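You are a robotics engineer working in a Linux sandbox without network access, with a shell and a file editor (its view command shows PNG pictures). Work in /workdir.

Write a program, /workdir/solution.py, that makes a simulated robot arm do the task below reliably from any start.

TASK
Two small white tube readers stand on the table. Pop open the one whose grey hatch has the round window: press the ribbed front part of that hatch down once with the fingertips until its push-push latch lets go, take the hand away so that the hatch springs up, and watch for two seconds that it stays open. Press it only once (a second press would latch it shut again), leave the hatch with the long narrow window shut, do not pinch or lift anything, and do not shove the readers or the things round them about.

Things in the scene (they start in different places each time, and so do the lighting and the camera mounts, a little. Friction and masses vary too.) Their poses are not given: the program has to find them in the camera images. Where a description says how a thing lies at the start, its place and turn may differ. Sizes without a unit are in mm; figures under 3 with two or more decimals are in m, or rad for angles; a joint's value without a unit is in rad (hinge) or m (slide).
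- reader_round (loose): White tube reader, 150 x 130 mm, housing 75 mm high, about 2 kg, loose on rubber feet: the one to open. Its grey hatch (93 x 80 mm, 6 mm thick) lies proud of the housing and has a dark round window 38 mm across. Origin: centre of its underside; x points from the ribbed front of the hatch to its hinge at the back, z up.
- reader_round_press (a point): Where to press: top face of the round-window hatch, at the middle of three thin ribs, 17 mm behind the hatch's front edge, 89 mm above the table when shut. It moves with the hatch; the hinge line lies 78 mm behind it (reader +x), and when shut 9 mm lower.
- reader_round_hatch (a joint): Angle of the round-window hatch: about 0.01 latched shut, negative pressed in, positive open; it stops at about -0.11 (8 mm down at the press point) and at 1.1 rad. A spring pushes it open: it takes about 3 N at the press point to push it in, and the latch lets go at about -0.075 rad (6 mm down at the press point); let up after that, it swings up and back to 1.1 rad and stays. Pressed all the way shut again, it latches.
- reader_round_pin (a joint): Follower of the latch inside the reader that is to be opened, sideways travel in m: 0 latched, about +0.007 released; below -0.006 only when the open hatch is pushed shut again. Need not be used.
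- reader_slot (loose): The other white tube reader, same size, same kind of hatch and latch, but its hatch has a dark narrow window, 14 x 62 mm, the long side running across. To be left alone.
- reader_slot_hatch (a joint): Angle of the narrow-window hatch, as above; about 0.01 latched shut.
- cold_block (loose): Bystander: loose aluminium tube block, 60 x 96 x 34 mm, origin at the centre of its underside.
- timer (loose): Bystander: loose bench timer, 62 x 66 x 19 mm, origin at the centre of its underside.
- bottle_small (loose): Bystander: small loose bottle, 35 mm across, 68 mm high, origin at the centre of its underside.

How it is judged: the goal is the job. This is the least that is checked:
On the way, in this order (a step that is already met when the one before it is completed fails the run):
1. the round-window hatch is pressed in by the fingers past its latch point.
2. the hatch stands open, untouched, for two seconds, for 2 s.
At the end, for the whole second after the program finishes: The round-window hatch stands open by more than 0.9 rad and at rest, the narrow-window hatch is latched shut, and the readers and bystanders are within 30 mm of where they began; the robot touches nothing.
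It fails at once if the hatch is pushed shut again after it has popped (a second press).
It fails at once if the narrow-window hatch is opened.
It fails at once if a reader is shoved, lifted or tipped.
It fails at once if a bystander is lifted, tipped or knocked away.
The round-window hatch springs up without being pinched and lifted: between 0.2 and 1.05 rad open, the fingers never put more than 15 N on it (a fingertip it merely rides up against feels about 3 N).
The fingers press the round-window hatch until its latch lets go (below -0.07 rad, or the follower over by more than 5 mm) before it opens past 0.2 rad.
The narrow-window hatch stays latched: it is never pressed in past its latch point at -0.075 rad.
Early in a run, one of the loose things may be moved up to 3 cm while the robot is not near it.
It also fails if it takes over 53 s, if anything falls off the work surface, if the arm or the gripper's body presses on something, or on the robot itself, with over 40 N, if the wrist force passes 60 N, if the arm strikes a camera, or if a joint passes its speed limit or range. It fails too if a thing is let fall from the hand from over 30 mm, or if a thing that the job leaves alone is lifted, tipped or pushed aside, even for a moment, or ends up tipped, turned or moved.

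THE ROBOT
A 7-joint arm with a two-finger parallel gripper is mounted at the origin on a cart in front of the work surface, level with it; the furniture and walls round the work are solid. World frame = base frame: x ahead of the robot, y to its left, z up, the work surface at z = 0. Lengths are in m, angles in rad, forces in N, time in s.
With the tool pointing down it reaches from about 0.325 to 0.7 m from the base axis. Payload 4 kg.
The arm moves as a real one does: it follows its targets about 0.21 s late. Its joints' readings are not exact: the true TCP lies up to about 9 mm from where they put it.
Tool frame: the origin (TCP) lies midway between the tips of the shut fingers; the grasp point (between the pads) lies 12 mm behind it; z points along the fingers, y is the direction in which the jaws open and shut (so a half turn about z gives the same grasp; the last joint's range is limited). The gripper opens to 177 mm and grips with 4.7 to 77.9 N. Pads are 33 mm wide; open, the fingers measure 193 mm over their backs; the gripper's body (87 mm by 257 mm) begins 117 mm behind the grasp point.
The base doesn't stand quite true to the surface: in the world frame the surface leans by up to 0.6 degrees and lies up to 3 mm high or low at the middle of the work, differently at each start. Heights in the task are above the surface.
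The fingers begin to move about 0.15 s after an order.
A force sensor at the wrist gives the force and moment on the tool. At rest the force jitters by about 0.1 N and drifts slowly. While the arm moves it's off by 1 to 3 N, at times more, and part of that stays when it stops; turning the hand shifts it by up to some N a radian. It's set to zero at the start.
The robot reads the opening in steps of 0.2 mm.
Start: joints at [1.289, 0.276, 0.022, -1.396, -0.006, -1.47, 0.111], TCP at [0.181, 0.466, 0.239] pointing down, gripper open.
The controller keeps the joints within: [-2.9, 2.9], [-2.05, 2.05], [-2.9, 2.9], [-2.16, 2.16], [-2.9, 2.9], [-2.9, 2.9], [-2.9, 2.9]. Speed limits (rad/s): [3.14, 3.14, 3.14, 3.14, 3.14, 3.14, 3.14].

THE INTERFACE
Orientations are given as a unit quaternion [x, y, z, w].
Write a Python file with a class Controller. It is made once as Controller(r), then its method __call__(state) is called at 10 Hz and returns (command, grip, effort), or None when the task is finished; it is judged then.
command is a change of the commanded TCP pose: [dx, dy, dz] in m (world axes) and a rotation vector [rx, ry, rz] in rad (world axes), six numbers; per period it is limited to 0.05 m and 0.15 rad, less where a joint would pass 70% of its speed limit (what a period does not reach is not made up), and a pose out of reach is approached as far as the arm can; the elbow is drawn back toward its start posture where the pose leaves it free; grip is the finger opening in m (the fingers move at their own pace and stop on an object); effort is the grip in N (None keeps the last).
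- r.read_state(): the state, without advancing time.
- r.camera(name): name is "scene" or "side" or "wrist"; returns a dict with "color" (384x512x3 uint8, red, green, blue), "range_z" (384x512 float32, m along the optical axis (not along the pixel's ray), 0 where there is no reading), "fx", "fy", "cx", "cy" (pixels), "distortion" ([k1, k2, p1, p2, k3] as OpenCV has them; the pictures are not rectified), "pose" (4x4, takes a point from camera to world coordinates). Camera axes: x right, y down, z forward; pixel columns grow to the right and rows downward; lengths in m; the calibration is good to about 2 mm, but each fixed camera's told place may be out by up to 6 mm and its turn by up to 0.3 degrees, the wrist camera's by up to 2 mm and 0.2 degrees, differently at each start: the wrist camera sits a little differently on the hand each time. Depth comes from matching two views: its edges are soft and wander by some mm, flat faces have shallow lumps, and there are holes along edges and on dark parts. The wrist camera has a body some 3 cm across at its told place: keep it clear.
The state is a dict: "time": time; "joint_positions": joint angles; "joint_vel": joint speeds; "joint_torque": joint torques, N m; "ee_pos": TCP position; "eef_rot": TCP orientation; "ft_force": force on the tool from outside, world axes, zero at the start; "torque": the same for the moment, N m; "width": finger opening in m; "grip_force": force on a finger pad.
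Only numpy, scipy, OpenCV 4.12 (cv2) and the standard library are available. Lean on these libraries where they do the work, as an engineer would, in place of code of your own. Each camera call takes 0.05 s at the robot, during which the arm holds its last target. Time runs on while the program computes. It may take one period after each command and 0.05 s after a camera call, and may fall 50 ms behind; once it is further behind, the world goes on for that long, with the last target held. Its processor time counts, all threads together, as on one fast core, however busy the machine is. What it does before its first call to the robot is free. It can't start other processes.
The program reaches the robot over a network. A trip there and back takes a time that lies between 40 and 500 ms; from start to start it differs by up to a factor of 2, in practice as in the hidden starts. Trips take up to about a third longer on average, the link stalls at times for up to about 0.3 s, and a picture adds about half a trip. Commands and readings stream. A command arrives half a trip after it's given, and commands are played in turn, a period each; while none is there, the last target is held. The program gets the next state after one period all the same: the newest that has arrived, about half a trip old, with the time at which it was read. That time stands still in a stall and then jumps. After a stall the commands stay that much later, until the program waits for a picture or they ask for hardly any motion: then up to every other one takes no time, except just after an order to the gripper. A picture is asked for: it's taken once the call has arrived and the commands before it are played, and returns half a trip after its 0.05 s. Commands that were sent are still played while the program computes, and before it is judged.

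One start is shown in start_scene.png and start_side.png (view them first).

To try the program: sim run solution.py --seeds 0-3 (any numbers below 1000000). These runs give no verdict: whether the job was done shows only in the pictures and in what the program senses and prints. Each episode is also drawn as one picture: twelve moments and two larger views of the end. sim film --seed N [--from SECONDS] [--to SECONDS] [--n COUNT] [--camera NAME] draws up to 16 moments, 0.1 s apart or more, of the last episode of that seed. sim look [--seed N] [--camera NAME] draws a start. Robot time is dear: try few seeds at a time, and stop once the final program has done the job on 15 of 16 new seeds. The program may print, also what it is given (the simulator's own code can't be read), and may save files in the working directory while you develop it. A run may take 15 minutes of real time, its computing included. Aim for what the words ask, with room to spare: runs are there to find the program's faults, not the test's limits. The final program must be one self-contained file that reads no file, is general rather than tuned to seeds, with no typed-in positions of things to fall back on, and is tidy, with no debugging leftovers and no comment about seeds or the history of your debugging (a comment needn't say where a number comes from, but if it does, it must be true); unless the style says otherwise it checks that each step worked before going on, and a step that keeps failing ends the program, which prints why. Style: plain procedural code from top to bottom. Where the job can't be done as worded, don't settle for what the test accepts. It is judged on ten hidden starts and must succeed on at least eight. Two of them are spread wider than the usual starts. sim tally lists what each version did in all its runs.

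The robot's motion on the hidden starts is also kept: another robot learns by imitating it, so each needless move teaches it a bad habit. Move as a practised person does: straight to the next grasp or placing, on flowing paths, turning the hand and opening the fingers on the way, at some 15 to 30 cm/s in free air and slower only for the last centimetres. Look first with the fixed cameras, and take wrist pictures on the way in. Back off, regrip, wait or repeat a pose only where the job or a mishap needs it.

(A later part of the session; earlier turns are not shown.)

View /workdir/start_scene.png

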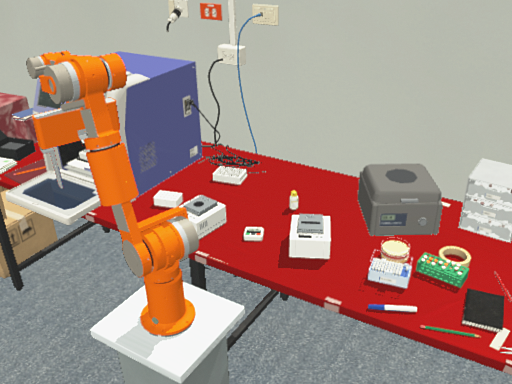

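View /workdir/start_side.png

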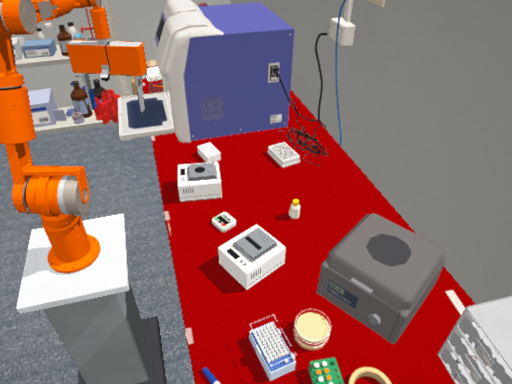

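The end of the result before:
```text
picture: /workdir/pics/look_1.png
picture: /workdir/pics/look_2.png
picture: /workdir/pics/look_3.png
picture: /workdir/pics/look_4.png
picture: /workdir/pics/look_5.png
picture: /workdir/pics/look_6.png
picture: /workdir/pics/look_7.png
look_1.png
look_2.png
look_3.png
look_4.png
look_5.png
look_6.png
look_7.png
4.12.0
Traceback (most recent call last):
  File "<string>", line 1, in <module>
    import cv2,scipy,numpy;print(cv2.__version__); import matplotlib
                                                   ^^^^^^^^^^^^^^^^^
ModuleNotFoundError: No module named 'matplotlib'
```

```bash
cd /workdir; python3 -c "
import cv2,numpy as np
I=[cv2.imread(f'pics/look_{i}.png') for i in range(1,8)]
print([i.shape for i in I])
cv2.imwrite('m.png',np.vstack([np.hstack(I[0:3]),np.hstack(I[3:6])]))"
```

View /workdir/m.png

View /workdir/pics/look_7.png

```text
[(384, 512, 3), (384, 512, 3), (384, 512, 3), (384, 512, 3), (384, 512, 3), (384, 512, 3), (384, 512, 3)]
```

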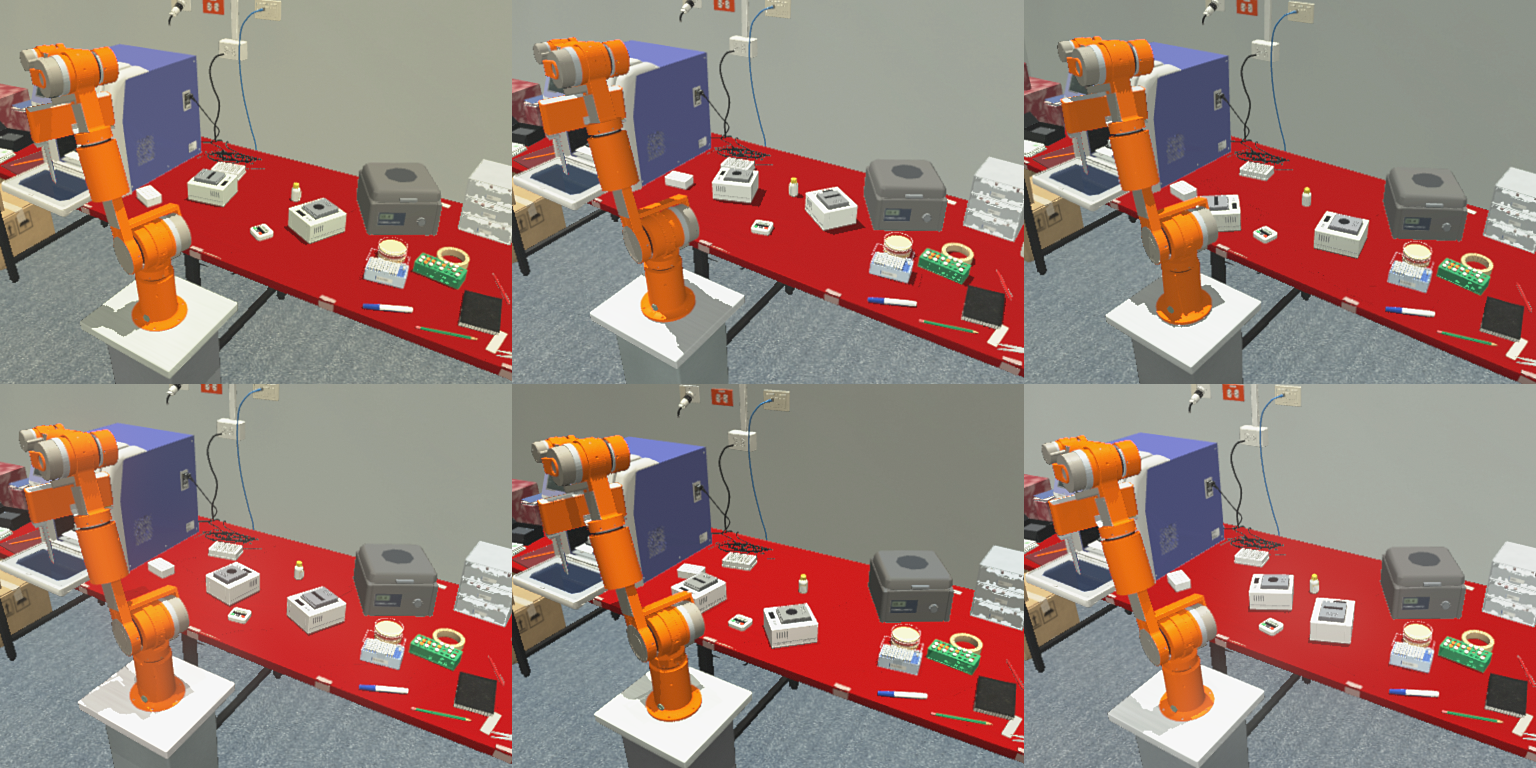

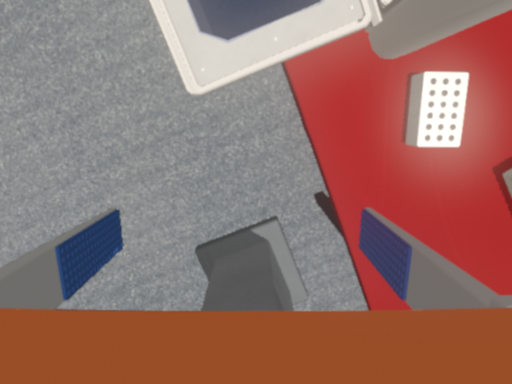

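```bash
cd /workdir; mkdir -p data; cat > cap.py <<'E'
import pickle, numpy as np, os, time
class Controller:
    def __init__(s,r): s.r=r
    def __call__(s,st):
        d={'st':st}
        for n in('scene','side','wrist'):
            d[n]=s.r.camera(n); print(n,s.r.read_state()['time'])
        k=len(os.listdir('/workdir/data'))
        pickle.dump(d,open(f'/workdir/data/c{time.time_ns()}.pk','wb'))
        np.set_printoptions(precision=4,suppress=True)
        print(st)
        for n in('scene','side','wrist'): print({k:v for k,v in d[n].items() if k not in('color','range_z')})
        return None
E
sim run cap.py --seeds 1-1; sim run cap.py --seeds 2-6 | grep -v '^ ' | cut -c1-200|head -60; ls data; sim tally
```

```text
seed 1: ran (2.79 s)
  peaks (forces smoothed over 0.04 s; joint_speed as a share of its limit): {'wrist_N': 0.15, 'joint_speed': 0.0}
  printed:
    scene 0.3333
    side 0.8333
    wrist 1.3167
    {'time': 0.0, 'joint_positions': array([ 1.2908,  0.2799,  0.0261, -1.3963, -0.0039, -1.4678,  0.1114]), 'joint_vel': array([0.0024, 0.0001, 0.0036, 0.0036, 0.001 , 0.0025, 0.0002]), 'joint_torque': array([ -0.3551, -21.7335,  -1.0652,  15.4297,  -1.032 ,  -0.007 ,
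             0.0506]), 'ee_pos': array([0.1782, 0.468 , 0.2362]), 'eef_rot': array([ 0.824 ,  0.5666, -0.002 , -0.0005]), 'ft_force': array([0., 0., 0.]), 'torque': array([ 0.0057, -0.0132,  0.0039]), 'grip_force': 0.0, 'width': 0.177408}
    {'fx': 511.32136356440327, 'fy': 511.32136356440327, 'cx': 256.5152158597347, 'cy': 189.79786527275124, 'distortion': array([-0.0898,  0.    ,  0.    ,  0.    ,  0.    ]), 'pose': array([[ 0.5345, -0.4079,  0.7402, -0.7535],
           [-0.8451, -0.2496,  0.4727, -0.8033],
           [-0.0081, -0.8783, -0.4781,  0.968 ],
           [ 0.    ,  0.    ,  0.    ,  1.    ]])}
    {'fx': 391.37202674550133, 'fy': 391.37202674550133, 'cx': 258.49606286149924, 'cy': 187.76917205632904, 'distortion': array([-0.0504,  0.    ,  0.    ,  0.    ,  0.    ]), 'pose': array([[ 0.9518, -0.2074,  0.2259,  0.3012],
           [-0.3062, -0.6031,  0.7366, -0.9271],
           [-0.0165, -0.7703, -0.6375,  0.9054],
           [ 0.    ,  0.    ,  0.    ,  1.    ]])}
    {'fx': 314.4860887862397, 'fy': 314.4860887862397, 'cx': 257.27536034424844, 'cy': 194.2611466771043, 'distortion': array([-0.0403,  0.    ,  0.    ,  0.    ,  0.    ]), 'pose': array([[ 0.9341, -0.3474, -0.0824,  0.2171],
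           [-0.3571, -0.9102, -0.21  ,  0.5339],
           [-0.002 ,  0.2255, -0.9742,  0.4594],
           [ 0.    ,  0.    ,  0.    ,  1.    ]])}
1 run
seed 2: ran (2.32 s)
seed 3: ran (2.96 s)
seed 4: ran (2.78 s)
seed 5: ran (3.0 s)
seed 6: ran (2.98 s)
5 run
c1799214256527617902.pk
c1799214265176092864.pk
c1799214266258235459.pk
c1799214266917603078.pk
c1799214266946174389.pk
c1799214274212222873.pk
version 1, cap.py: 6 runs, on seeds 1-6; peak wrist force 0 N, highest fall 0 mm, largest shift of a thing to be left alone 0 mm
The program as it stands hasn't run.
```

```bash
cd /workdir; cat > v.py <<'E'
import pickle,glob,cv2,numpy as np
def cloud(c):
    K=np.array([[c['fx'],0,c['cx']],[0,c['fy'],c['cy']],[0,0,1]])
    u,v=np.meshgrid(np.arange(512),np.arange(384))
    n=cv2.undistortPoints(np.stack([u,v],-1).reshape(-1,1,2).astype(np.float32),K,np.array(c['distortion'])).reshape(384,512,2)
    z=c['range_z'][...,None]
    P=np.concatenate([n*z,z],-1)@c['pose'][:3,:3].T+c['pose'][:3,3]
    P[z[...,0]==0]=np.nan
    return P
def ortho(c,h,x0=.2,x1=.9,y0=-.45,y1=.45,res=.0015):
    K=np.array([[c['fx'],0,c['cx']],[0,c['fy'],c['cy']],[0,0,1]])
    X,Y=np.meshgrid(np.arange(x1,x0,-res),np.arange(y1,y0,-res),indexing='ij')
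    P=np.stack([X,Y,X*0+h],-1).reshape(-1,3)
    p=(P-c['pose'][:3,3])@c['pose'][:3,:3]
    uv=cv2.projectPoints(p,np.zeros(3),np.zeros(3),K,np.array(c['distortion']))[0].reshape(*X.shape,2).astype(np.float32)
    P=cloud(c)
    z=np.nan_to_num(P[...,2],nan=-1)
    zc=cv2.applyColorMap(np.clip((z+.01)/.13*255,0,255).astype(np.uint8),cv2.COLORMAP_TURBO); zc[z==-1]=0
    return cv2.remap(c['color'][...,::-1].copy(),uv,None,cv2.INTER_CUBIC),cv2.remap(zc,uv,None,cv2.INTER_NEAREST)
if __name__=='__main__':
    F=sorted(glob.glob('data/c*.pk'))
    rows=[]
    for f in F[:3]:
        d=pickle.load(open(f,'rb'))
        rows.append(np.hstack(ortho(d['side'],.089)+ortho(d['scene'],.089)[:1]))
    cv2.imwrite('m.png',np.vstack(rows))
E
python3 v.py
```

View /workdir/m.png

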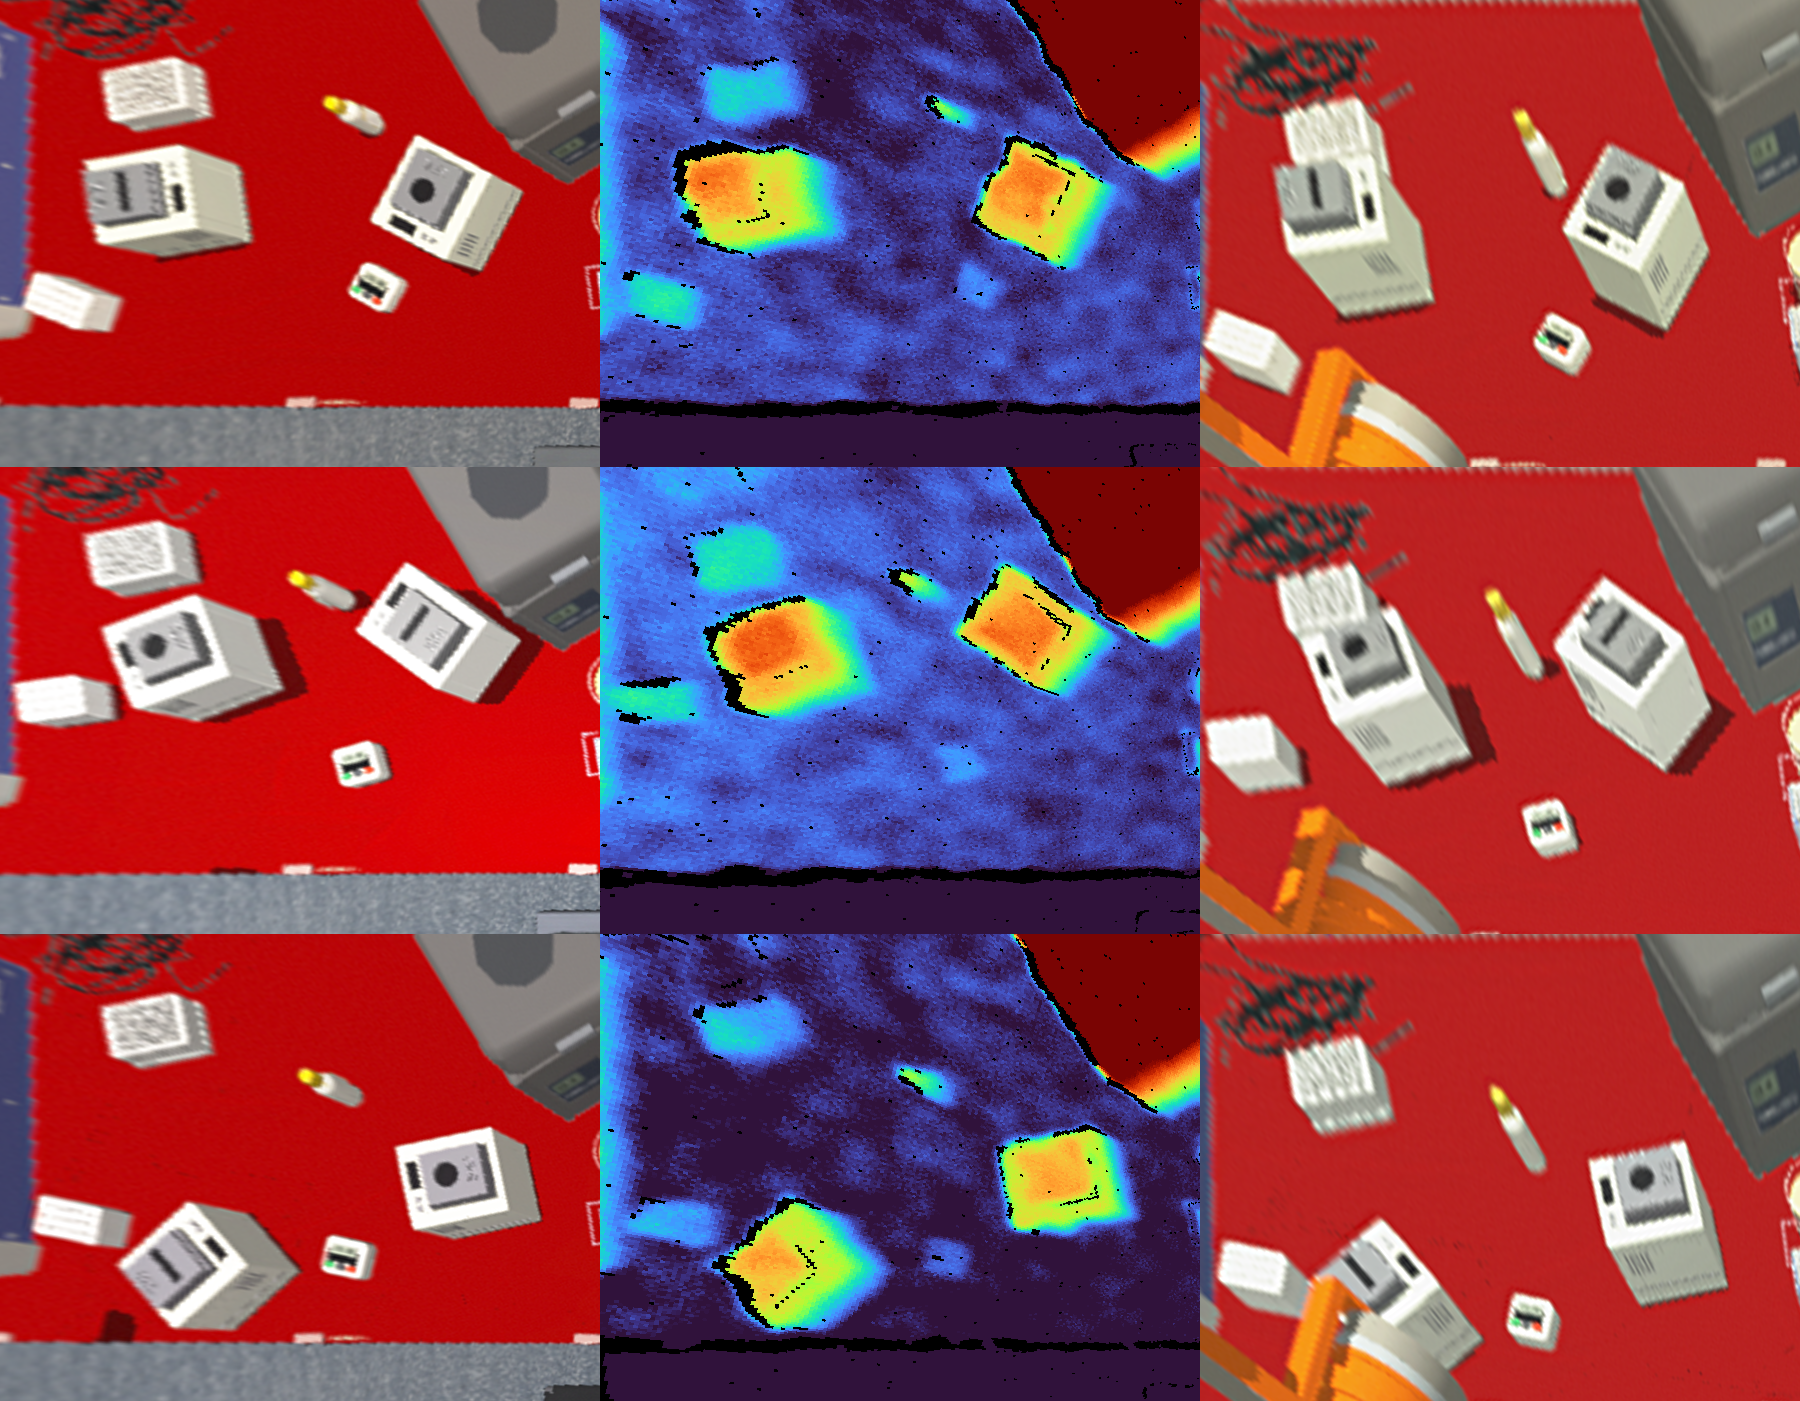

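```bash
cd /workdir; cat > h.py <<'E'
from v import *
F=sorted(glob.glob('data/c*.pk'))
out=[]
for f in F[:2]:
    d=pickle.load(open(f,'rb'))
    P=np.vstack([cloud(d[n]).reshape(-1,3) for n in('scene','side','wrist')]);P=P[np.isfinite(P[:,0])]
    H=np.full((240,300),-1.)
    i=((1.0-P[:,0])/.005).astype(int);j=((.85-P[:,1])/.005).astype(int);k=(i>=0)&(i<240)&(j>=0)&(j<300)
    np.maximum.at(H,(i[k],j[k]),P[k,2])
    im=cv2.applyColorMap(np.clip(H/.6*255,0,255).astype(np.uint8),cv2.COLORMAP_TURBO);im[H<-.1]=0
    im=cv2.resize(im,None,fx=3,fy=3,interpolation=0)
    for x in np.arange(0,1,.1): cv2.line(im,(0,int((1-x)*600)),(900,int((1-x)*600)),(90,90,90));cv2.putText(im,f'{x:.1f}',(0,int((1-x)*600)),0,.5,(255,255,255))
    for y in np.arange(-.6,.85,.1): cv2.line(im,(int((.85-y)*600),0),(int((.85-y)*600),720),(90,90,90));cv2.putText(im,f'{y:.1f}',(int((.85-y)*600),15),0,.5,(255,255,255))
    out.append(im)
    print(np.nanmax(H[40:90,200:260]), np.nanmax(H[40:100,20:70]))
cv2.imwrite('m.png',np.hstack(out))
E
python3 h.py
```

View /workdir/m.png

```text
0.18564352896773895 0.5055012088435387
0.1848789543347077 0.5031677350965766
```

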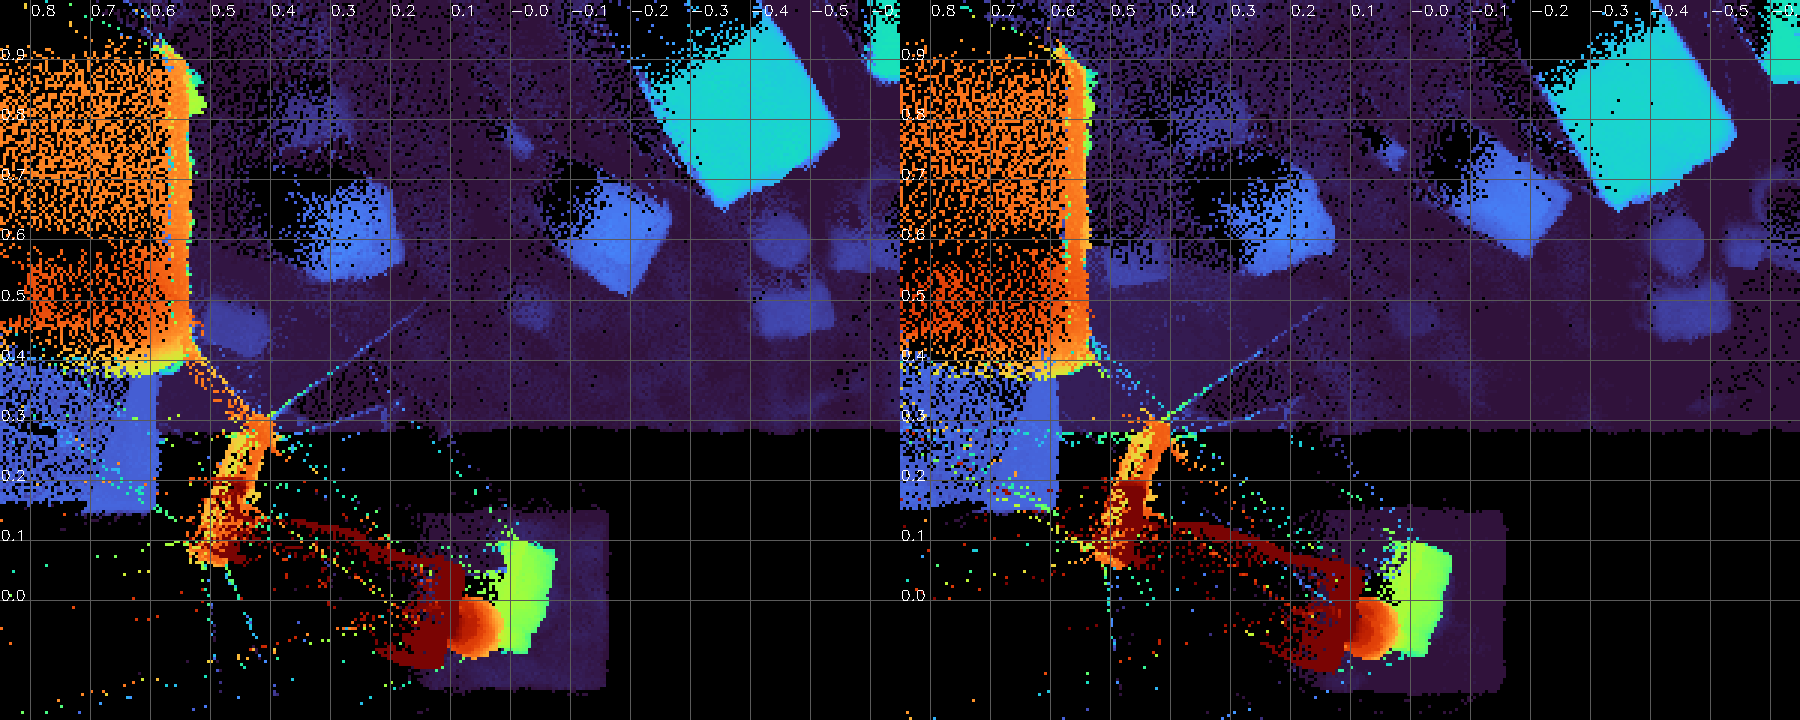

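```bash
cd /workdir; cat > ex.py <<'E'
import pickle, numpy as np
from scipy.spatial.transform import Rotation as R
class Controller:
    def __init__(s,r): s.r=r; s.g=s.run(); s.log=[]; s.pics=[]
    def __call__(s,st):
        s.st=st; c=next(s.g,None); s.log.append((st,c))
        if c is None: pickle.dump((s.log,s.pics),open('/workdir/data/ex1.pk','wb'))
        return c
    def go(s,p,yaw,n):
        p=np.array(p); Q=R.from_euler('z',yaw)*R.from_euler('x',np.pi); rv=(Q*s.Q.inv()).as_rotvec(); d=p-s.p
        u=np.linspace(0,1,n+1); u=u**3*(10-15*u+6*u*u)
        for k in np.diff(u): yield np.r_[d*k,rv*k],0.,20.
        s.p=p;s.Q=Q
        for k in range(6): yield np.zeros(6),0.,20.
        s.pics.append((s.r.camera('wrist'),s.r.read_state()))
    def run(s):
        s.p=s.st['ee_pos'].copy(); s.Q=R.from_quat(s.st['eef_rot'])
        yield from s.go([.54,.24,.2],.4,22)
        yield from s.go([.55,-.18,.2],0,22)
        yield from s.go([.58,-.18,.13],0,10)
        yield from s.go([.74,-.1,.22],0,15)
E
sim run ex.py --seeds 1-1; cat > a.py <<'E'
from v import *
log,pics=pickle.load(open('data/ex1.pk','rb'))
np.set_printoptions(precision=4,suppress=True,linewidth=200)
p=log[0][0]['ee_pos'].copy()
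for st,c in log:
    if c is not None: p=p+c[0][:3]
    print(round(st['time'],2),p,st['ee_pos'],st['ft_force'].round(2),round(st['width'],4),st['joint_positions'].round(2))
cv2.imwrite('m.png',cv2.resize(np.vstack([np.hstack([c['color'][...,::-1] for c,_ in pics[i:i+2]]) for i in(0,2)]),None,fx=1.6,fy=1.6,interpolation=2))
E
python3 a.py
```

View /workdir/m.png

```text
seed 1: ran (12.71 s)
  peaks (forces smoothed over 0.04 s; joint_speed as a share of its limit): {'wrist_N': 1.63, 'joint_speed': 0.63}
seed 1 drawn, picture: /workdir/pics/film_7_1.png
1 run
0.0 [0.1785 0.4678 0.2361] [0.1782 0.468  0.2362] [0. 0. 0.] 0.1774 [ 1.29  0.28  0.03 -1.4  -0.   -1.47  0.11]
0.0 [0.1806 0.4665 0.2359] [0.1782 0.468  0.2362] [0. 0. 0.] 0.1774 [ 1.29  0.28  0.03 -1.4  -0.   -1.47  0.11]
0.04 [0.1856 0.4634 0.2354] [0.1782 0.4681 0.2362] [-0.19  0.05  0.1 ] 0.1774 [ 1.29  0.28  0.03 -1.4  -0.   -1.47  0.11]
0.17 [0.1944 0.4578 0.2345] [0.1782 0.4681 0.2362] [0.12 0.02 0.05] 0.1774 [ 1.29  0.28  0.03 -1.4  -0.   -1.47  0.11]
0.27 [0.2075 0.4496 0.2332] [0.1782 0.4681 0.2362] [ 0.03  0.03 -0.1 ] 0.1774 [ 1.29  0.28  0.03 -1.4  -0.   -1.47  0.11]
0.37 [0.2248 0.4386 0.2315] [0.1782 0.4681 0.2362] [ 0.08  0.09 -0.09] 0.1706 [ 1.29  0.28  0.03 -1.4  -0.   -1.47  0.11]
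0.45 [0.2462 0.4252 0.2294] [0.179  0.4677 0.2362] [-0.61  0.54  0.19] 0.1557 [ 1.29  0.28  0.03 -1.4  -0.   -1.47  0.11]
0.57 [0.2711 0.4095 0.2269] [0.184  0.4654 0.2371] [0.15 0.55 0.47] 0.1327 [ 1.28  0.28  0.02 -1.4  -0.   -1.47  0.11]
0.62 [0.2988 0.392  0.2241] [0.1876 0.4634 0.2376] [-0.32  0.64  0.28] 0.121 [ 1.28  0.28  0.02 -1.4  -0.   -1.47  0.11]
0.74 [0.3284 0.3733 0.2211] [0.1981 0.4567 0.2371] [-0.24  0.55 -0.66] 0.0978 [ 1.26  0.27  0.01 -1.4  -0.   -1.46  0.11]
0.83 [0.3591 0.354  0.2181] [0.207  0.4507 0.2362] [-0.99  0.35  0.21] 0.0795 [ 1.25  0.27 -0.   -1.41  0.   -1.46  0.1 ]
0.93 [0.3898 0.3347 0.215 ] [0.2205 0.4421 0.2348] [-1.58  0.4  -0.36] 0.0594 [ 1.23  0.27 -0.02 -1.42  0.   -1.46  0.1 ]
1.0 [0.4194 0.316  0.2121] [0.2324 0.4348 0.2336] [-0.98 -0.13  0.81] 0.046 [ 1.21  0.27 -0.03 -1.42  0.01 -1.45  0.09]
1.15 [0.4471 0.2985 0.2093] [0.2655 0.4144 0.2323] [-2.   -0.58 -0.93] 0.0162 [ 1.16  0.27 -0.06 -1.42  0.02 -1.44  0.08]
1.27 [0.472  0.2829 0.2068] [0.2954 0.3943 0.2287] [-0.84  0.43  0.29] 0.0017 [ 1.1   0.28 -0.09 -1.42  0.02 -1.44  0.07]
1.32 [0.4934 0.2694 0.2047] [0.3111 0.383  0.2263] [-0.87 -0.38  0.26] 0.0005 [ 1.07  0.29 -0.1  -1.42  0.03 -1.43  0.06]
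1.47 [0.5107 0.2585 0.2029] [0.3526 0.3568 0.2221] [-0.9   0.26 -0.9 ] 0.0005 [ 0.99  0.31 -0.13 -1.4   0.04 -1.43  0.05]
1.55 [0.5238 0.2502 0.2016] [0.3775 0.3412 0.2197] [-1.84  0.16  0.11] 0.0005 [ 0.94  0.33 -0.14 -1.38  0.05 -1.43  0.04]
1.67 [0.5326 0.2447 0.2007] [0.4124 0.3201 0.2163] [-3.1   0.33 -0.24] 0.0005 [ 0.87  0.37 -0.16 -1.35  0.06 -1.43  0.03]
1.76 [0.5376 0.2415 0.2002] [0.4386 0.3045 0.2139] [-2.71 -0.83  0.09] 0.0005 [ 0.82  0.39 -0.17 -1.32  0.06 -1.43  0.03]
1.87 [0.5397 0.2402 0.2   ] [0.4663 0.2861 0.2111] [-2.33 -0.46  2.19] 0.0005 [ 0.76  0.43 -0.17 -1.28  0.07 -1.44  0.03]
1.94 [0.54 0.24 0.2 ] [0.4838 0.2738 0.2095] [-0.56 -0.68 -0.31] 0.0005 [ 0.72  0.45 -0.17 -1.25  0.07 -1.44  0.03]
2.04 [0.54 0.24 0.2 ] [0.5032 0.2605 0.2077] [-3.13 -0.57  0.14] 0.0005 [ 0.68  0.47 -0.17 -1.22  0.08 -1.45  0.04]
2.12 [0.54 0.24 0.2 ] [0.5164 0.251  0.2065] [-2.96 -0.31  0.08] 0.0005 [ 0.65  0.49 -0.17 -1.19  0.08 -1.46  0.04]
2.27 [0.54 0.24 0.2 ] [0.5313 0.2422 0.2047] [-2.22 -0.85  0.29] 0.0005 [ 0.61  0.51 -0.16 -1.16  0.08 -1.47  0.05]
2.34 [0.54 0.24 0.2 ] [0.5358 0.2407 0.2037] [-2.91 -0.22 -0.09] 0.0005 [ 0.6   0.52 -0.15 -1.15  0.08 -1.47  0.05]
2.44 [0.54 0.24 0.2 ] [0.5397 0.2392 0.203 ] [-3.2  -0.57  0.03] 0.0005 [ 0.59  0.53 -0.15 -1.14  0.07 -1.47  0.06]
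2.57 [0.54 0.24 0.2 ] [0.5418 0.2386 0.2026] [-3.26 -0.46 -0.29] 0.0005 [ 0.58  0.53 -0.13 -1.14  0.07 -1.48  0.06]
2.67 [0.54   0.2396 0.2   ] [0.5424 0.2385 0.2023] [-3.39 -0.55 -0.04] 0.0005 [ 0.58  0.53 -0.13 -1.14  0.06 -1.48  0.07]
3.28 [0.5401 0.2373 0.2   ] [0.5426 0.2388 0.2022] [-3.05 -0.45 -0.06] 0.0005 [ 0.56  0.52 -0.09 -1.15  0.04 -1.48  0.08]
3.38 [0.5402 0.2314 0.2   ] [0.5427 0.2383 0.2023] [-3.36 -0.57 -0.  ] 0.0005 [ 0.56  0.52 -0.09 -1.15  0.04 -1.48  0.08]
3.48 [0.5404 0.2211 0.2   ] [0.5427 0.238  0.2024] [-3.2  -0.35  0.13] 0.0005 [ 0.55  0.52 -0.09 -1.15  0.04 -1.48  0.08]
3.58 [0.5408 0.206  0.2   ] [0.5426 0.2379 0.2023] [-3.2  -0.24 -0.17] 0.0005 [ 0.55  0.52 -0.09 -1.15  0.04 -1.48  0.08]
3.68 [0.5413 0.1859 0.2   ] [0.5427 0.2376 0.2023] [-3.1  -0.15 -0.26] 0.0005 [ 0.55  0.52 -0.08 -1.15  0.04 -1.47  0.08]
3.76 [0.5419 0.1611 0.2   ] [0.5428 0.2369 0.2023] [-3.03  0.09 -0.59] 0.0005 [ 0.55  0.52 -0.08 -1.15  0.04 -1.47  0.08]
3.88 [0.5426 0.1322 0.2   ] [0.5429 0.2336 0.2023] [-3.46  0.17 -0.32] 0.0005 [ 0.54  0.51 -0.08 -1.16  0.03 -1.47  0.08]
3.98 [0.5433 0.1    0.2   ] [0.5432 0.2267 0.2024] [-3.64 -0.36 -0.12] 0.0005 [ 0.53  0.51 -0.07 -1.17  0.03 -1.47  0.08]
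4.08 [0.5442 0.0656 0.2   ] [0.5434 0.2186 0.2023] [-3.18  0.18 -0.34] 0.0005 [ 0.52  0.5  -0.07 -1.18  0.03 -1.46  0.07]
4.18 [0.545 0.03  0.2  ] [0.5437 0.2064 0.2022] [-3.5   0.19 -0.04] 0.0005 [ 0.5   0.49 -0.08 -1.19  0.03 -1.46  0.06]
4.28 [ 0.5458 -0.0056  0.2   ] [0.5447 0.1871 0.2024] [-3.31  0.36 -0.17] 0.0005 [ 0.48  0.48 -0.08 -1.21  0.03 -1.45  0.05]
4.37 [ 0.5467 -0.04    0.2   ] [0.5455 0.1676 0.2025] [-2.72 -0.45  1.54] 0.0005 [ 0.45  0.47 -0.09 -1.23  0.04 -1.44  0.03]
4.47 [ 0.5474 -0.0722  0.2   ] [0.5464 0.1409 0.2026] [-3.5   0.13 -0.22] 0.0005 [ 0.41  0.45 -0.1  -1.25  0.04 -1.44  0.01]
4.57 [ 0.5481 -0.1011  0.2   ] [0.5474 0.1107 0.2027] [-2.67 -0.29  0.37] 0.0005 [ 0.37  0.44 -0.11 -1.27  0.04 -1.43 -0.02]
4.68 [ 0.5487 -0.1259  0.2   ] [0.5485 0.0722 0.2028] [-3.43 -1.19 -0.56] 0.0005 [ 0.31  0.43 -0.13 -1.28  0.05 -1.43 -0.05]
4.78 [ 0.5492 -0.146   0.2   ] [0.5494 0.0405 0.2028] [-3.53 -0.7   0.22] 0.0005 [ 0.26  0.43 -0.14 -1.29  0.05 -1.42 -0.08]
4.88 [ 0.5496 -0.1611  0.2   ] [0.55   0.0055 0.203 ] [-3.3  -0.27  0.44] 0.0005 [ 0.2   0.43 -0.15 -1.29  0.06 -1.42 -0.12]
4.98 [ 0.5498 -0.1714  0.2   ] [ 0.5487 -0.0318  0.2035] [-5.16 -1.41  1.19] 0.0005 [ 0.14  0.43 -0.15 -1.29  0.06 -1.42 -0.15]
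5.07 [ 0.5499 -0.1773  0.2   ] [ 0.5489 -0.0595  0.2038] [-4.75 -0.61  0.17] 0.0005 [ 0.09  0.44 -0.16 -1.28  0.06 -1.43 -0.18]
5.17 [ 0.55   -0.1796  0.2   ] [ 0.549  -0.0906  0.2039] [-4.68 -0.94  0.49] 0.0005 [ 0.04  0.45 -0.16 -1.26  0.07 -1.43 -0.2 ]
5.28 [ 0.55 -0.18  0.2 ] [ 0.5492 -0.1188  0.204 ] [-3.99 -0.95 -0.53] 0.0005 [-0.02  0.46 -0.16 -1.24  0.07 -1.44 -0.23]
5.37 [ 0.55 -0.18  0.2 ] [ 0.5489 -0.1399  0.2042] [-4.96 -0.84  0.06] 0.0005 [-0.05  0.47 -0.16 -1.23  0.07 -1.44 -0.24]
5.47 [ 0.55 -0.18  0.2 ] [ 0.5488 -0.1587  0.2042] [-4.69 -0.56 -0.16] 0.0005 [-0.09  0.48 -0.16 -1.21  0.07 -1.45 -0.26]
5.58 [ 0.55 -0.18  0.2 ] [ 0.5499 -0.1703  0.2039] [-4.68 -0.51  0.01] 0.0005 [-0.12  0.49 -0.15 -1.2   0.07 -1.45 -0.26]
5.68 [ 0.55 -0.18  0.2 ] [ 0.5512 -0.1764  0.2033] [-4.72 -0.05 -0.17] 0.0005 [-0.13  0.5  -0.14 -1.19  0.07 -1.46 -0.26]
5.77 [ 0.55 -0.18  0.2 ] [ 0.552  -0.1792  0.2029] [-4.75 -0.29  0.11] 0.0005 [-0.14  0.5  -0.14 -1.18  0.06 -1.46 -0.27]
5.88 [ 0.55 -0.18  0.2 ] [ 0.5526 -0.1808  0.2026] [-4.95 -0.07 -0.1 ] 0.0005 [-0.15  0.5  -0.13 -1.18  0.06 -1.46 -0.26]
5.95 [ 0.5503 -0.18    0.1994] [ 0.5528 -0.1812  0.2023] [-5.23  0.17 -0.11] 0.0005 [-0.15  0.5  -0.12 -1.18  0.06 -1.46 -0.26]
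6.6 [ 0.5517 -0.18    0.1959] [ 0.5531 -0.182   0.2022] [-4.7   0.23 -0.13] 0.0005 [-0.18  0.49 -0.08 -1.19  0.04 -1.46 -0.25]
6.7 [ 0.5549 -0.18    0.1886] [ 0.553  -0.182   0.2023] [-4.86  0.08  0.09] 0.0005 [-0.18  0.49 -0.08 -1.19  0.04 -1.46 -0.25]
6.8 [ 0.5595 -0.18    0.1778] [ 0.5529 -0.182   0.2024] [-4.74  0.23 -0.11] 0.0005 [-0.18  0.49 -0.08 -1.19  0.04 -1.46 -0.25]
6.89 [ 0.565 -0.18   0.165] [ 0.5528 -0.1819  0.2023] [-4.74  0.13  0.08] 0.0005 [-0.18  0.49 -0.08 -1.19  0.04 -1.46 -0.25]
6.98 [ 0.5705 -0.18    0.1522] [ 0.5527 -0.1819  0.2021] [-4.67  0.23  0.26] 0.0005 [-0.18  0.49 -0.08 -1.19  0.04 -1.46 -0.25]
7.08 [ 0.5751 -0.18    0.1414] [ 0.5534 -0.1819  0.2012] [-4.77 -0.09  0.34] 0.0005 [-0.18  0.49 -0.08 -1.19  0.03 -1.46 -0.25]
7.21 [ 0.5783 -0.18    0.1341] [ 0.5559 -0.1821  0.1981] [-5.68 -0.2   0.73] 0.0005 [-0.18  0.49 -0.07 -1.2   0.03 -1.45 -0.24]
7.31 [ 0.5797 -0.18    0.1306] [ 0.5594 -0.1821  0.1898] [-5.48 -0.33  0.76] 0.0005 [-0.19  0.5  -0.06 -1.2   0.03 -1.43 -0.24]
7.34 [ 0.58 -0.18  0.13] [ 0.5608 -0.1821  0.1863] [-5.34 -0.19  0.55] 0.0005 [-0.19  0.51 -0.06 -1.21  0.03 -1.42 -0.24]
7.5 [ 0.58 -0.18  0.13] [ 0.5685 -0.182   0.167 ] [-4.77 -0.25  0.67] 0.0005 [-0.19  0.53 -0.05 -1.22  0.02 -1.39 -0.23]
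7.58 [ 0.58 -0.18  0.13] [ 0.5726 -0.182   0.157 ] [-4.87  0.01 -0.15] 0.0005 [-0.19  0.55 -0.05 -1.22  0.02 -1.37 -0.23]
7.69 [ 0.58 -0.18  0.13] [ 0.5771 -0.1819  0.146 ] [-4.77 -0.33 -0.36] 0.0005 [-0.19  0.56 -0.04 -1.23  0.02 -1.35 -0.23]
7.79 [ 0.58 -0.18  0.13] [ 0.5805 -0.1821  0.1393] [-4.88 -0.35  0.24] 0.0005 [-0.2   0.57 -0.03 -1.23  0.02 -1.34 -0.22]
7.91 [ 0.58 -0.18  0.13] [ 0.5829 -0.1822  0.1351] [-4.48 -0.34 -0.17] 0.0005 [-0.2   0.57 -0.03 -1.23  0.01 -1.33 -0.22]
7.97 [ 0.58 -0.18  0.13] [ 0.5831 -0.1822  0.1339] [-4.33 -0.25  0.21] 0.0005 [-0.2   0.57 -0.03 -1.24  0.01 -1.33 -0.22]
8.1 [ 0.5804 -0.1798  0.1302] [ 0.5833 -0.1822  0.133 ] [-4.73 -0.12  0.47] 0.0005 [-0.2   0.58 -0.02 -1.24  0.01 -1.33 -0.22]
8.72 [ 0.5831 -0.1785  0.1317] [ 0.5828 -0.182   0.1307] [-4.99 -0.01  0.22] 0.0005 [-0.21  0.58 -0.   -1.24 -0.   -1.32 -0.21]
8.82 [ 0.5893 -0.1754  0.1352] [ 0.5828 -0.182   0.1309] [-5.01 -0.2   0.3 ] 0.0005 [-0.21  0.57 -0.   -1.24 -0.   -1.32 -0.21]
8.9 [ 0.5995 -0.1703  0.141 ] [ 0.5828 -0.182   0.1313] [-5.1  -0.1   0.39] 0.0005 [-0.21  0.57 -0.   -1.24 -0.   -1.32 -0.21]
9.01 [ 0.6136 -0.1632  0.1489] [ 0.583  -0.182   0.1318] [-5.06 -0.02  0.01] 0.0005 [-0.21  0.57 -0.   -1.24 -0.   -1.32 -0.21]
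9.12 [ 0.6308 -0.1546  0.1586] [ 0.5832 -0.1818  0.132 ] [-5.06 -0.26  0.28] 0.0005 [-0.21  0.57 -0.   -1.24 -0.   -1.32 -0.21]
9.22 [ 0.65   -0.145   0.1694] [ 0.5837 -0.1809  0.1324] [-4.59 -0.02 -0.53] 0.0005 [-0.21  0.57  0.   -1.24 -0.   -1.33 -0.21]
9.32 [ 0.67   -0.135   0.1806] [ 0.586  -0.1797  0.1368] [-5.75  0.23  0.6 ] 0.0005 [-0.21  0.57  0.01 -1.23 -0.01 -1.34 -0.2 ]
9.43 [ 0.6892 -0.1254  0.1914] [ 0.5932 -0.1777  0.1409] [-5.37 -0.38 -0.36] 0.0005 [-0.21  0.58  0.02 -1.2  -0.01 -1.36 -0.19]
9.52 [ 0.7064 -0.1168  0.2011] [ 0.6026 -0.1732  0.1458] [-5.64  0.07 -0.19] 0.0005 [-0.21  0.6   0.03 -1.16 -0.02 -1.38 -0.18]
9.61 [ 0.7205 -0.1097  0.209 ] [ 0.6149 -0.1674  0.1526] [-5.69 -0.03  0.06] 0.0005 [-0.2   0.62  0.04 -1.11 -0.03 -1.41 -0.16]
9.72 [ 0.7307 -0.1046  0.2148] [ 0.6328 -0.1587  0.1624] [-4.81 -0.12  0.23] 0.0005 [-0.19  0.65  0.06 -1.02 -0.04 -1.46 -0.13]
9.82 [ 0.7369 -0.1015  0.2183] [ 0.6512 -0.1496  0.1728] [-4.41  0.07  0.37] 0.0005 [-0.18  0.69  0.08 -0.93 -0.06 -1.52 -0.11]
9.92 [ 0.7396 -0.1002  0.2198] [ 0.6685 -0.1412  0.1825] [-5.    0.17 -0.21] 0.0005 [-0.17  0.73  0.1  -0.83 -0.07 -1.58 -0.09]
9.98 [ 0.74 -0.1   0.22] [ 0.6813 -0.1349  0.1898] [-4.56  0.42 -0.39] 0.0005 [-0.16  0.76  0.12 -0.75 -0.09 -1.63 -0.07]
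10.06 [ 0.74 -0.1   0.22] [ 0.6957 -0.128   0.1977] [-4.05  0.6   0.54] 0.0005 [-0.15  0.8   0.15 -0.65 -0.11 -1.69 -0.06]
10.22 [ 0.74 -0.1   0.22] [ 0.7224 -0.1143  0.2114] [-3.82 -0.94  1.14] 0.0005 [-0.13  0.9   0.25 -0.41 -0.22 -1.83 -0.04]
10.32 [ 0.74 -0.1   0.22] [ 0.7333 -0.1034  0.2166] [-3.43  0.51  1.2 ] 0.0005 [-0.13  0.94  0.42 -0.3  -0.38 -1.91 -0.03]
10.42 [ 0.74 -0.1   0.22] [ 0.7372 -0.0995  0.2178] [-4.37  0.4   0.06] 0.0005 [-0.14  0.96  0.6  -0.25 -0.55 -1.96 -0.03]
10.53 [ 0.74 -0.1   0.22] [ 0.7387 -0.0997  0.2184] [-4.53  0.09  0.18] 0.0005 [-0.16  0.97  0.77 -0.23 -0.7  -1.99 -0.02]
10.62 [ 0.74 -0.1   0.22] [ 0.7396 -0.1003  0.2191] [-4.26  0.07  1.02] 0.0005 [-0.18  0.97  0.86 -0.24 -0.78 -2.   -0.01]
10.7 [ 0.74 -0.1   0.22] [ 0.7397 -0.1014  0.217 ] [-4.6   0.11 -0.39] 0.0005 [-0.19  0.97  0.9  -0.25 -0.81 -2.    0.  ]
```

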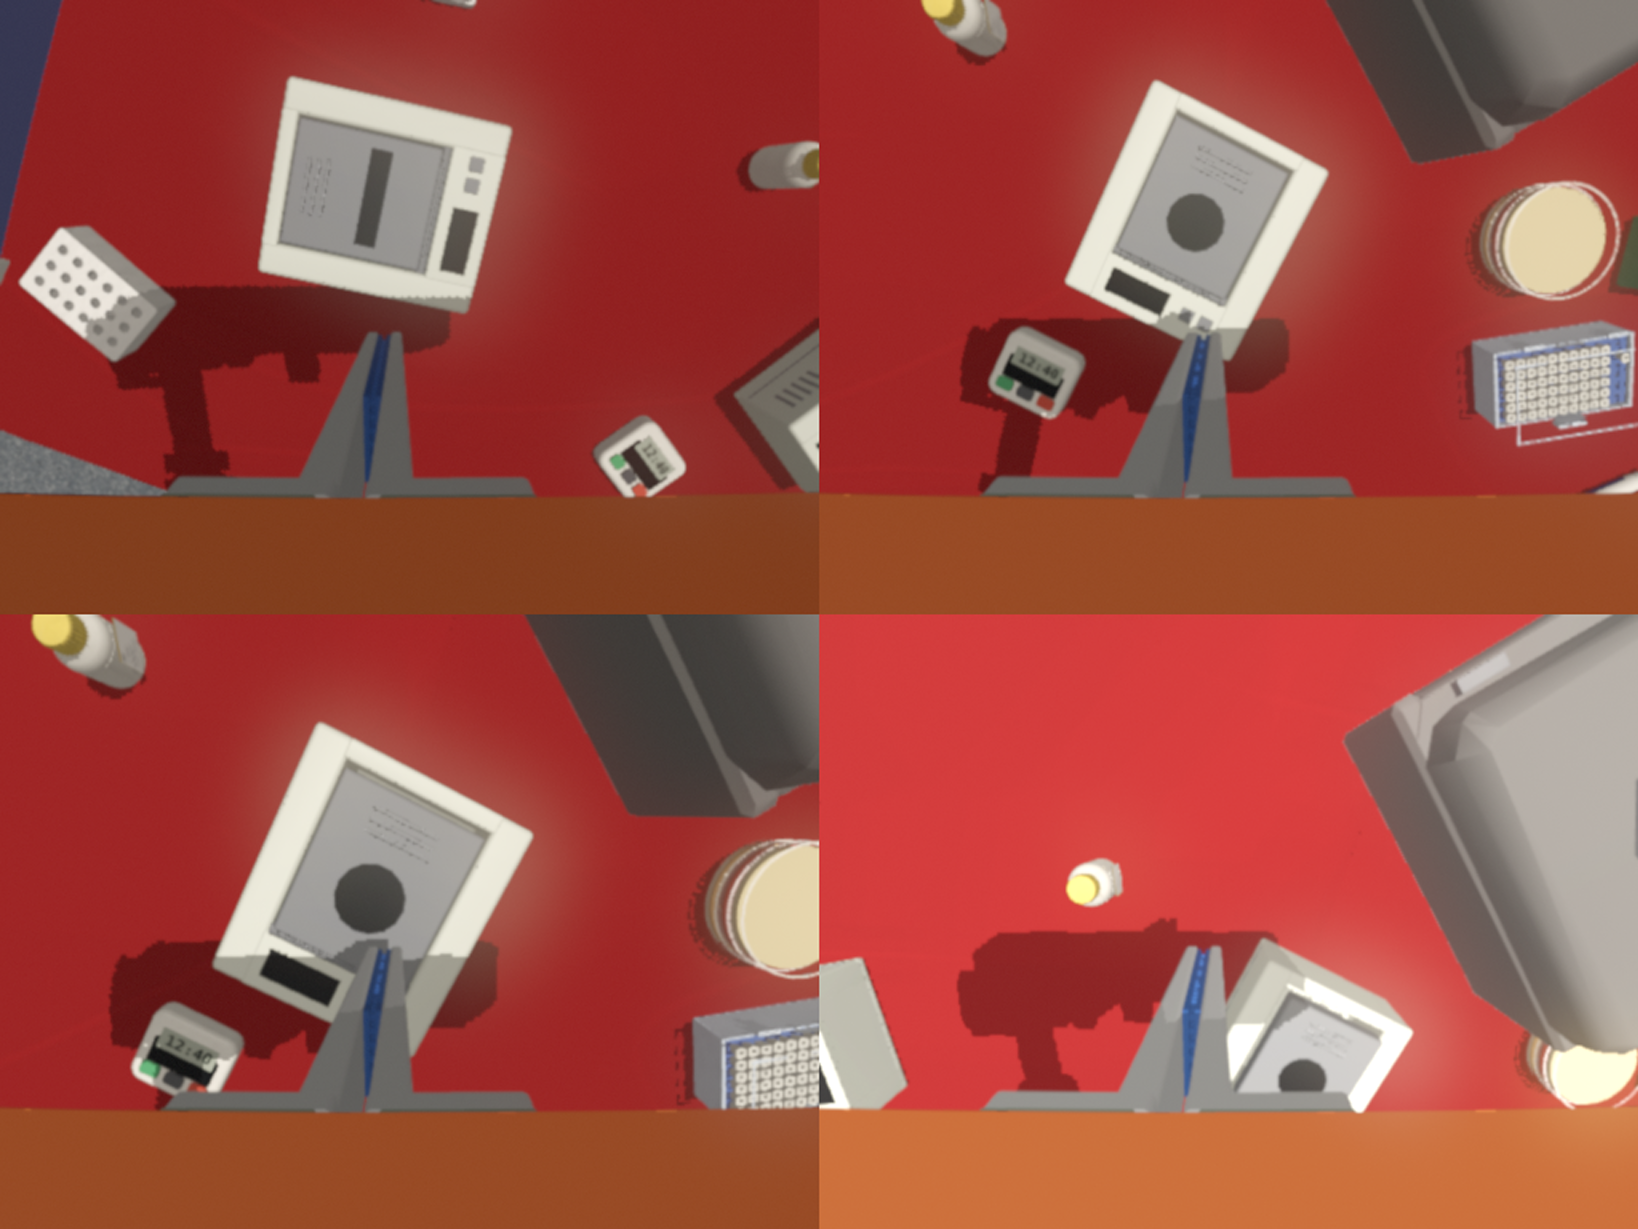

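```bash
cd /workdir; cat > a.py <<'E'
from v import *
from scipy.spatial.transform import Rotation as R
log,pics=pickle.load(open('data/ex1.pk','rb'))
np.set_printoptions(precision=4,suppress=True,linewidth=200)
def patch(c,ctr,yaw,h,res=.0004,n=500):
    K=np.array([[c['fx'],0,c['cx']],[0,c['fy'],c['cy']],[0,0,1]])
    a,b=np.meshgrid((np.arange(n)-n/2)*res,-(np.arange(n)-n/2)*res)
    P=np.stack([ctr[0]+a*np.cos(yaw)-b*np.sin(yaw),ctr[1]+a*np.sin(yaw)+b*np.cos(yaw),a*0+h],-1).reshape(-1,3)
    p=(P-c['pose'][:3,3])@c['pose'][:3,:3]
    uv=cv2.projectPoints(p,np.zeros(3),np.zeros(3),K,np.array(c['distortion']))[0].reshape(n,n,2).astype(np.float32)
    z=np.nan_to_num(cloud(c)[...,2],nan=-1).astype(np.float32)
    z=cv2.remap(z,uv,None,0)
    zc=cv2.applyColorMap(np.clip((z-.065)/.03*255,0,255).astype(np.uint8),cv2.COLORMAP_TURBO); zc[z==-1]=0
    im=cv2.remap(c['color'][...,::-1].copy(),uv,None,2)
    print('hatch z',np.median(z[190:310,140:290]),'housing',np.median(z[100:125,120:380]),np.median(z[375:400,120:380]),'table',np.median(z[:30]))
    for k in range(0,n,25): cv2.line(im,(k,0),(k,8),(255,255,0));cv2.line(im,(0,k),(8,k),(255,255,0))
    return np.vstack([im,zc])
out=[]
for (c,st),ctr,yaw in zip(pics,[(.607,.267),(.615,-.183),(.615,-.183)],[-1.37,2.66,2.66]):
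    T=np.eye(4);T[:3,:3]=R.from_quat(st['eef_rot']).as_matrix();T[:3,3]=st['ee_pos']
    print(np.linalg.inv(T)@c['pose'], R.from_quat(st['eef_rot']).as_euler('xyz'))
    out.append(patch(c,ctr,yaw,.087))
cv2.imwrite('m.png',np.hstack(out))
from scipy.optimize import least_squares
def fk(q,p):
    Rm=np.eye(3);x=np.array([0,0,p[0]])
    Rm=R.from_euler('ZY',[q[0],q[1]]).as_matrix();x=x+Rm@[0,0,p[1]]
    Rm=Rm@R.from_euler('ZY',[q[2],-q[3]]).as_matrix();x=x+Rm@[0,0,p[2]]
    Rm=Rm@R.from_euler('ZY',[q[4],-q[5]]).as_matrix();return x+Rm@[0,0,p[3]]
s=least_squares(lambda p:np.concatenate([fk(st['joint_positions'],p)-st['ee_pos'] for st,_ in log]),[.34,.4,.4,.44]);print(s.x,np.abs(s.fun).max())
E
python3 a.py
```

View /workdir/m.png

```text
[[-0.0003 -0.9748 -0.2229  0.0755]
 [ 1.     -0.0006  0.0012  0.0128]
 [-0.0013 -0.2229  0.9748 -0.2229]
 [ 0.      0.      0.      1.    ]] [ 3.1387 -0.0018  0.398 ]
hatch z 0.093232386 housing 0.078195184 0.07853961 table 0.0032886302
[[ 0.0013 -0.9748 -0.2231  0.0757]
 [ 1.      0.0011  0.0013  0.012 ]
 [-0.0011 -0.2231  0.9748 -0.2229]
 [ 0.      0.      0.      1.    ]] [ 3.1386 -0.0022 -0.0046]
hatch z 0.093606375 housing 0.01995854 0.07898515 table 0.0037741587
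[[ 0.0008 -0.975  -0.222   0.0747]
 [ 1.      0.0005  0.0014  0.0121]
 [-0.0012 -0.222   0.975  -0.2241]
 [ 0.      0.      0.      1.    ]] [ 3.1391 -0.0004 -0.0049]
hatch z 0.09386716 housing 0.008262254 0.07919341 table 0.0042601274
[5.8116 0.4152 0.3701 5.9384] 0.07641522805963785
```

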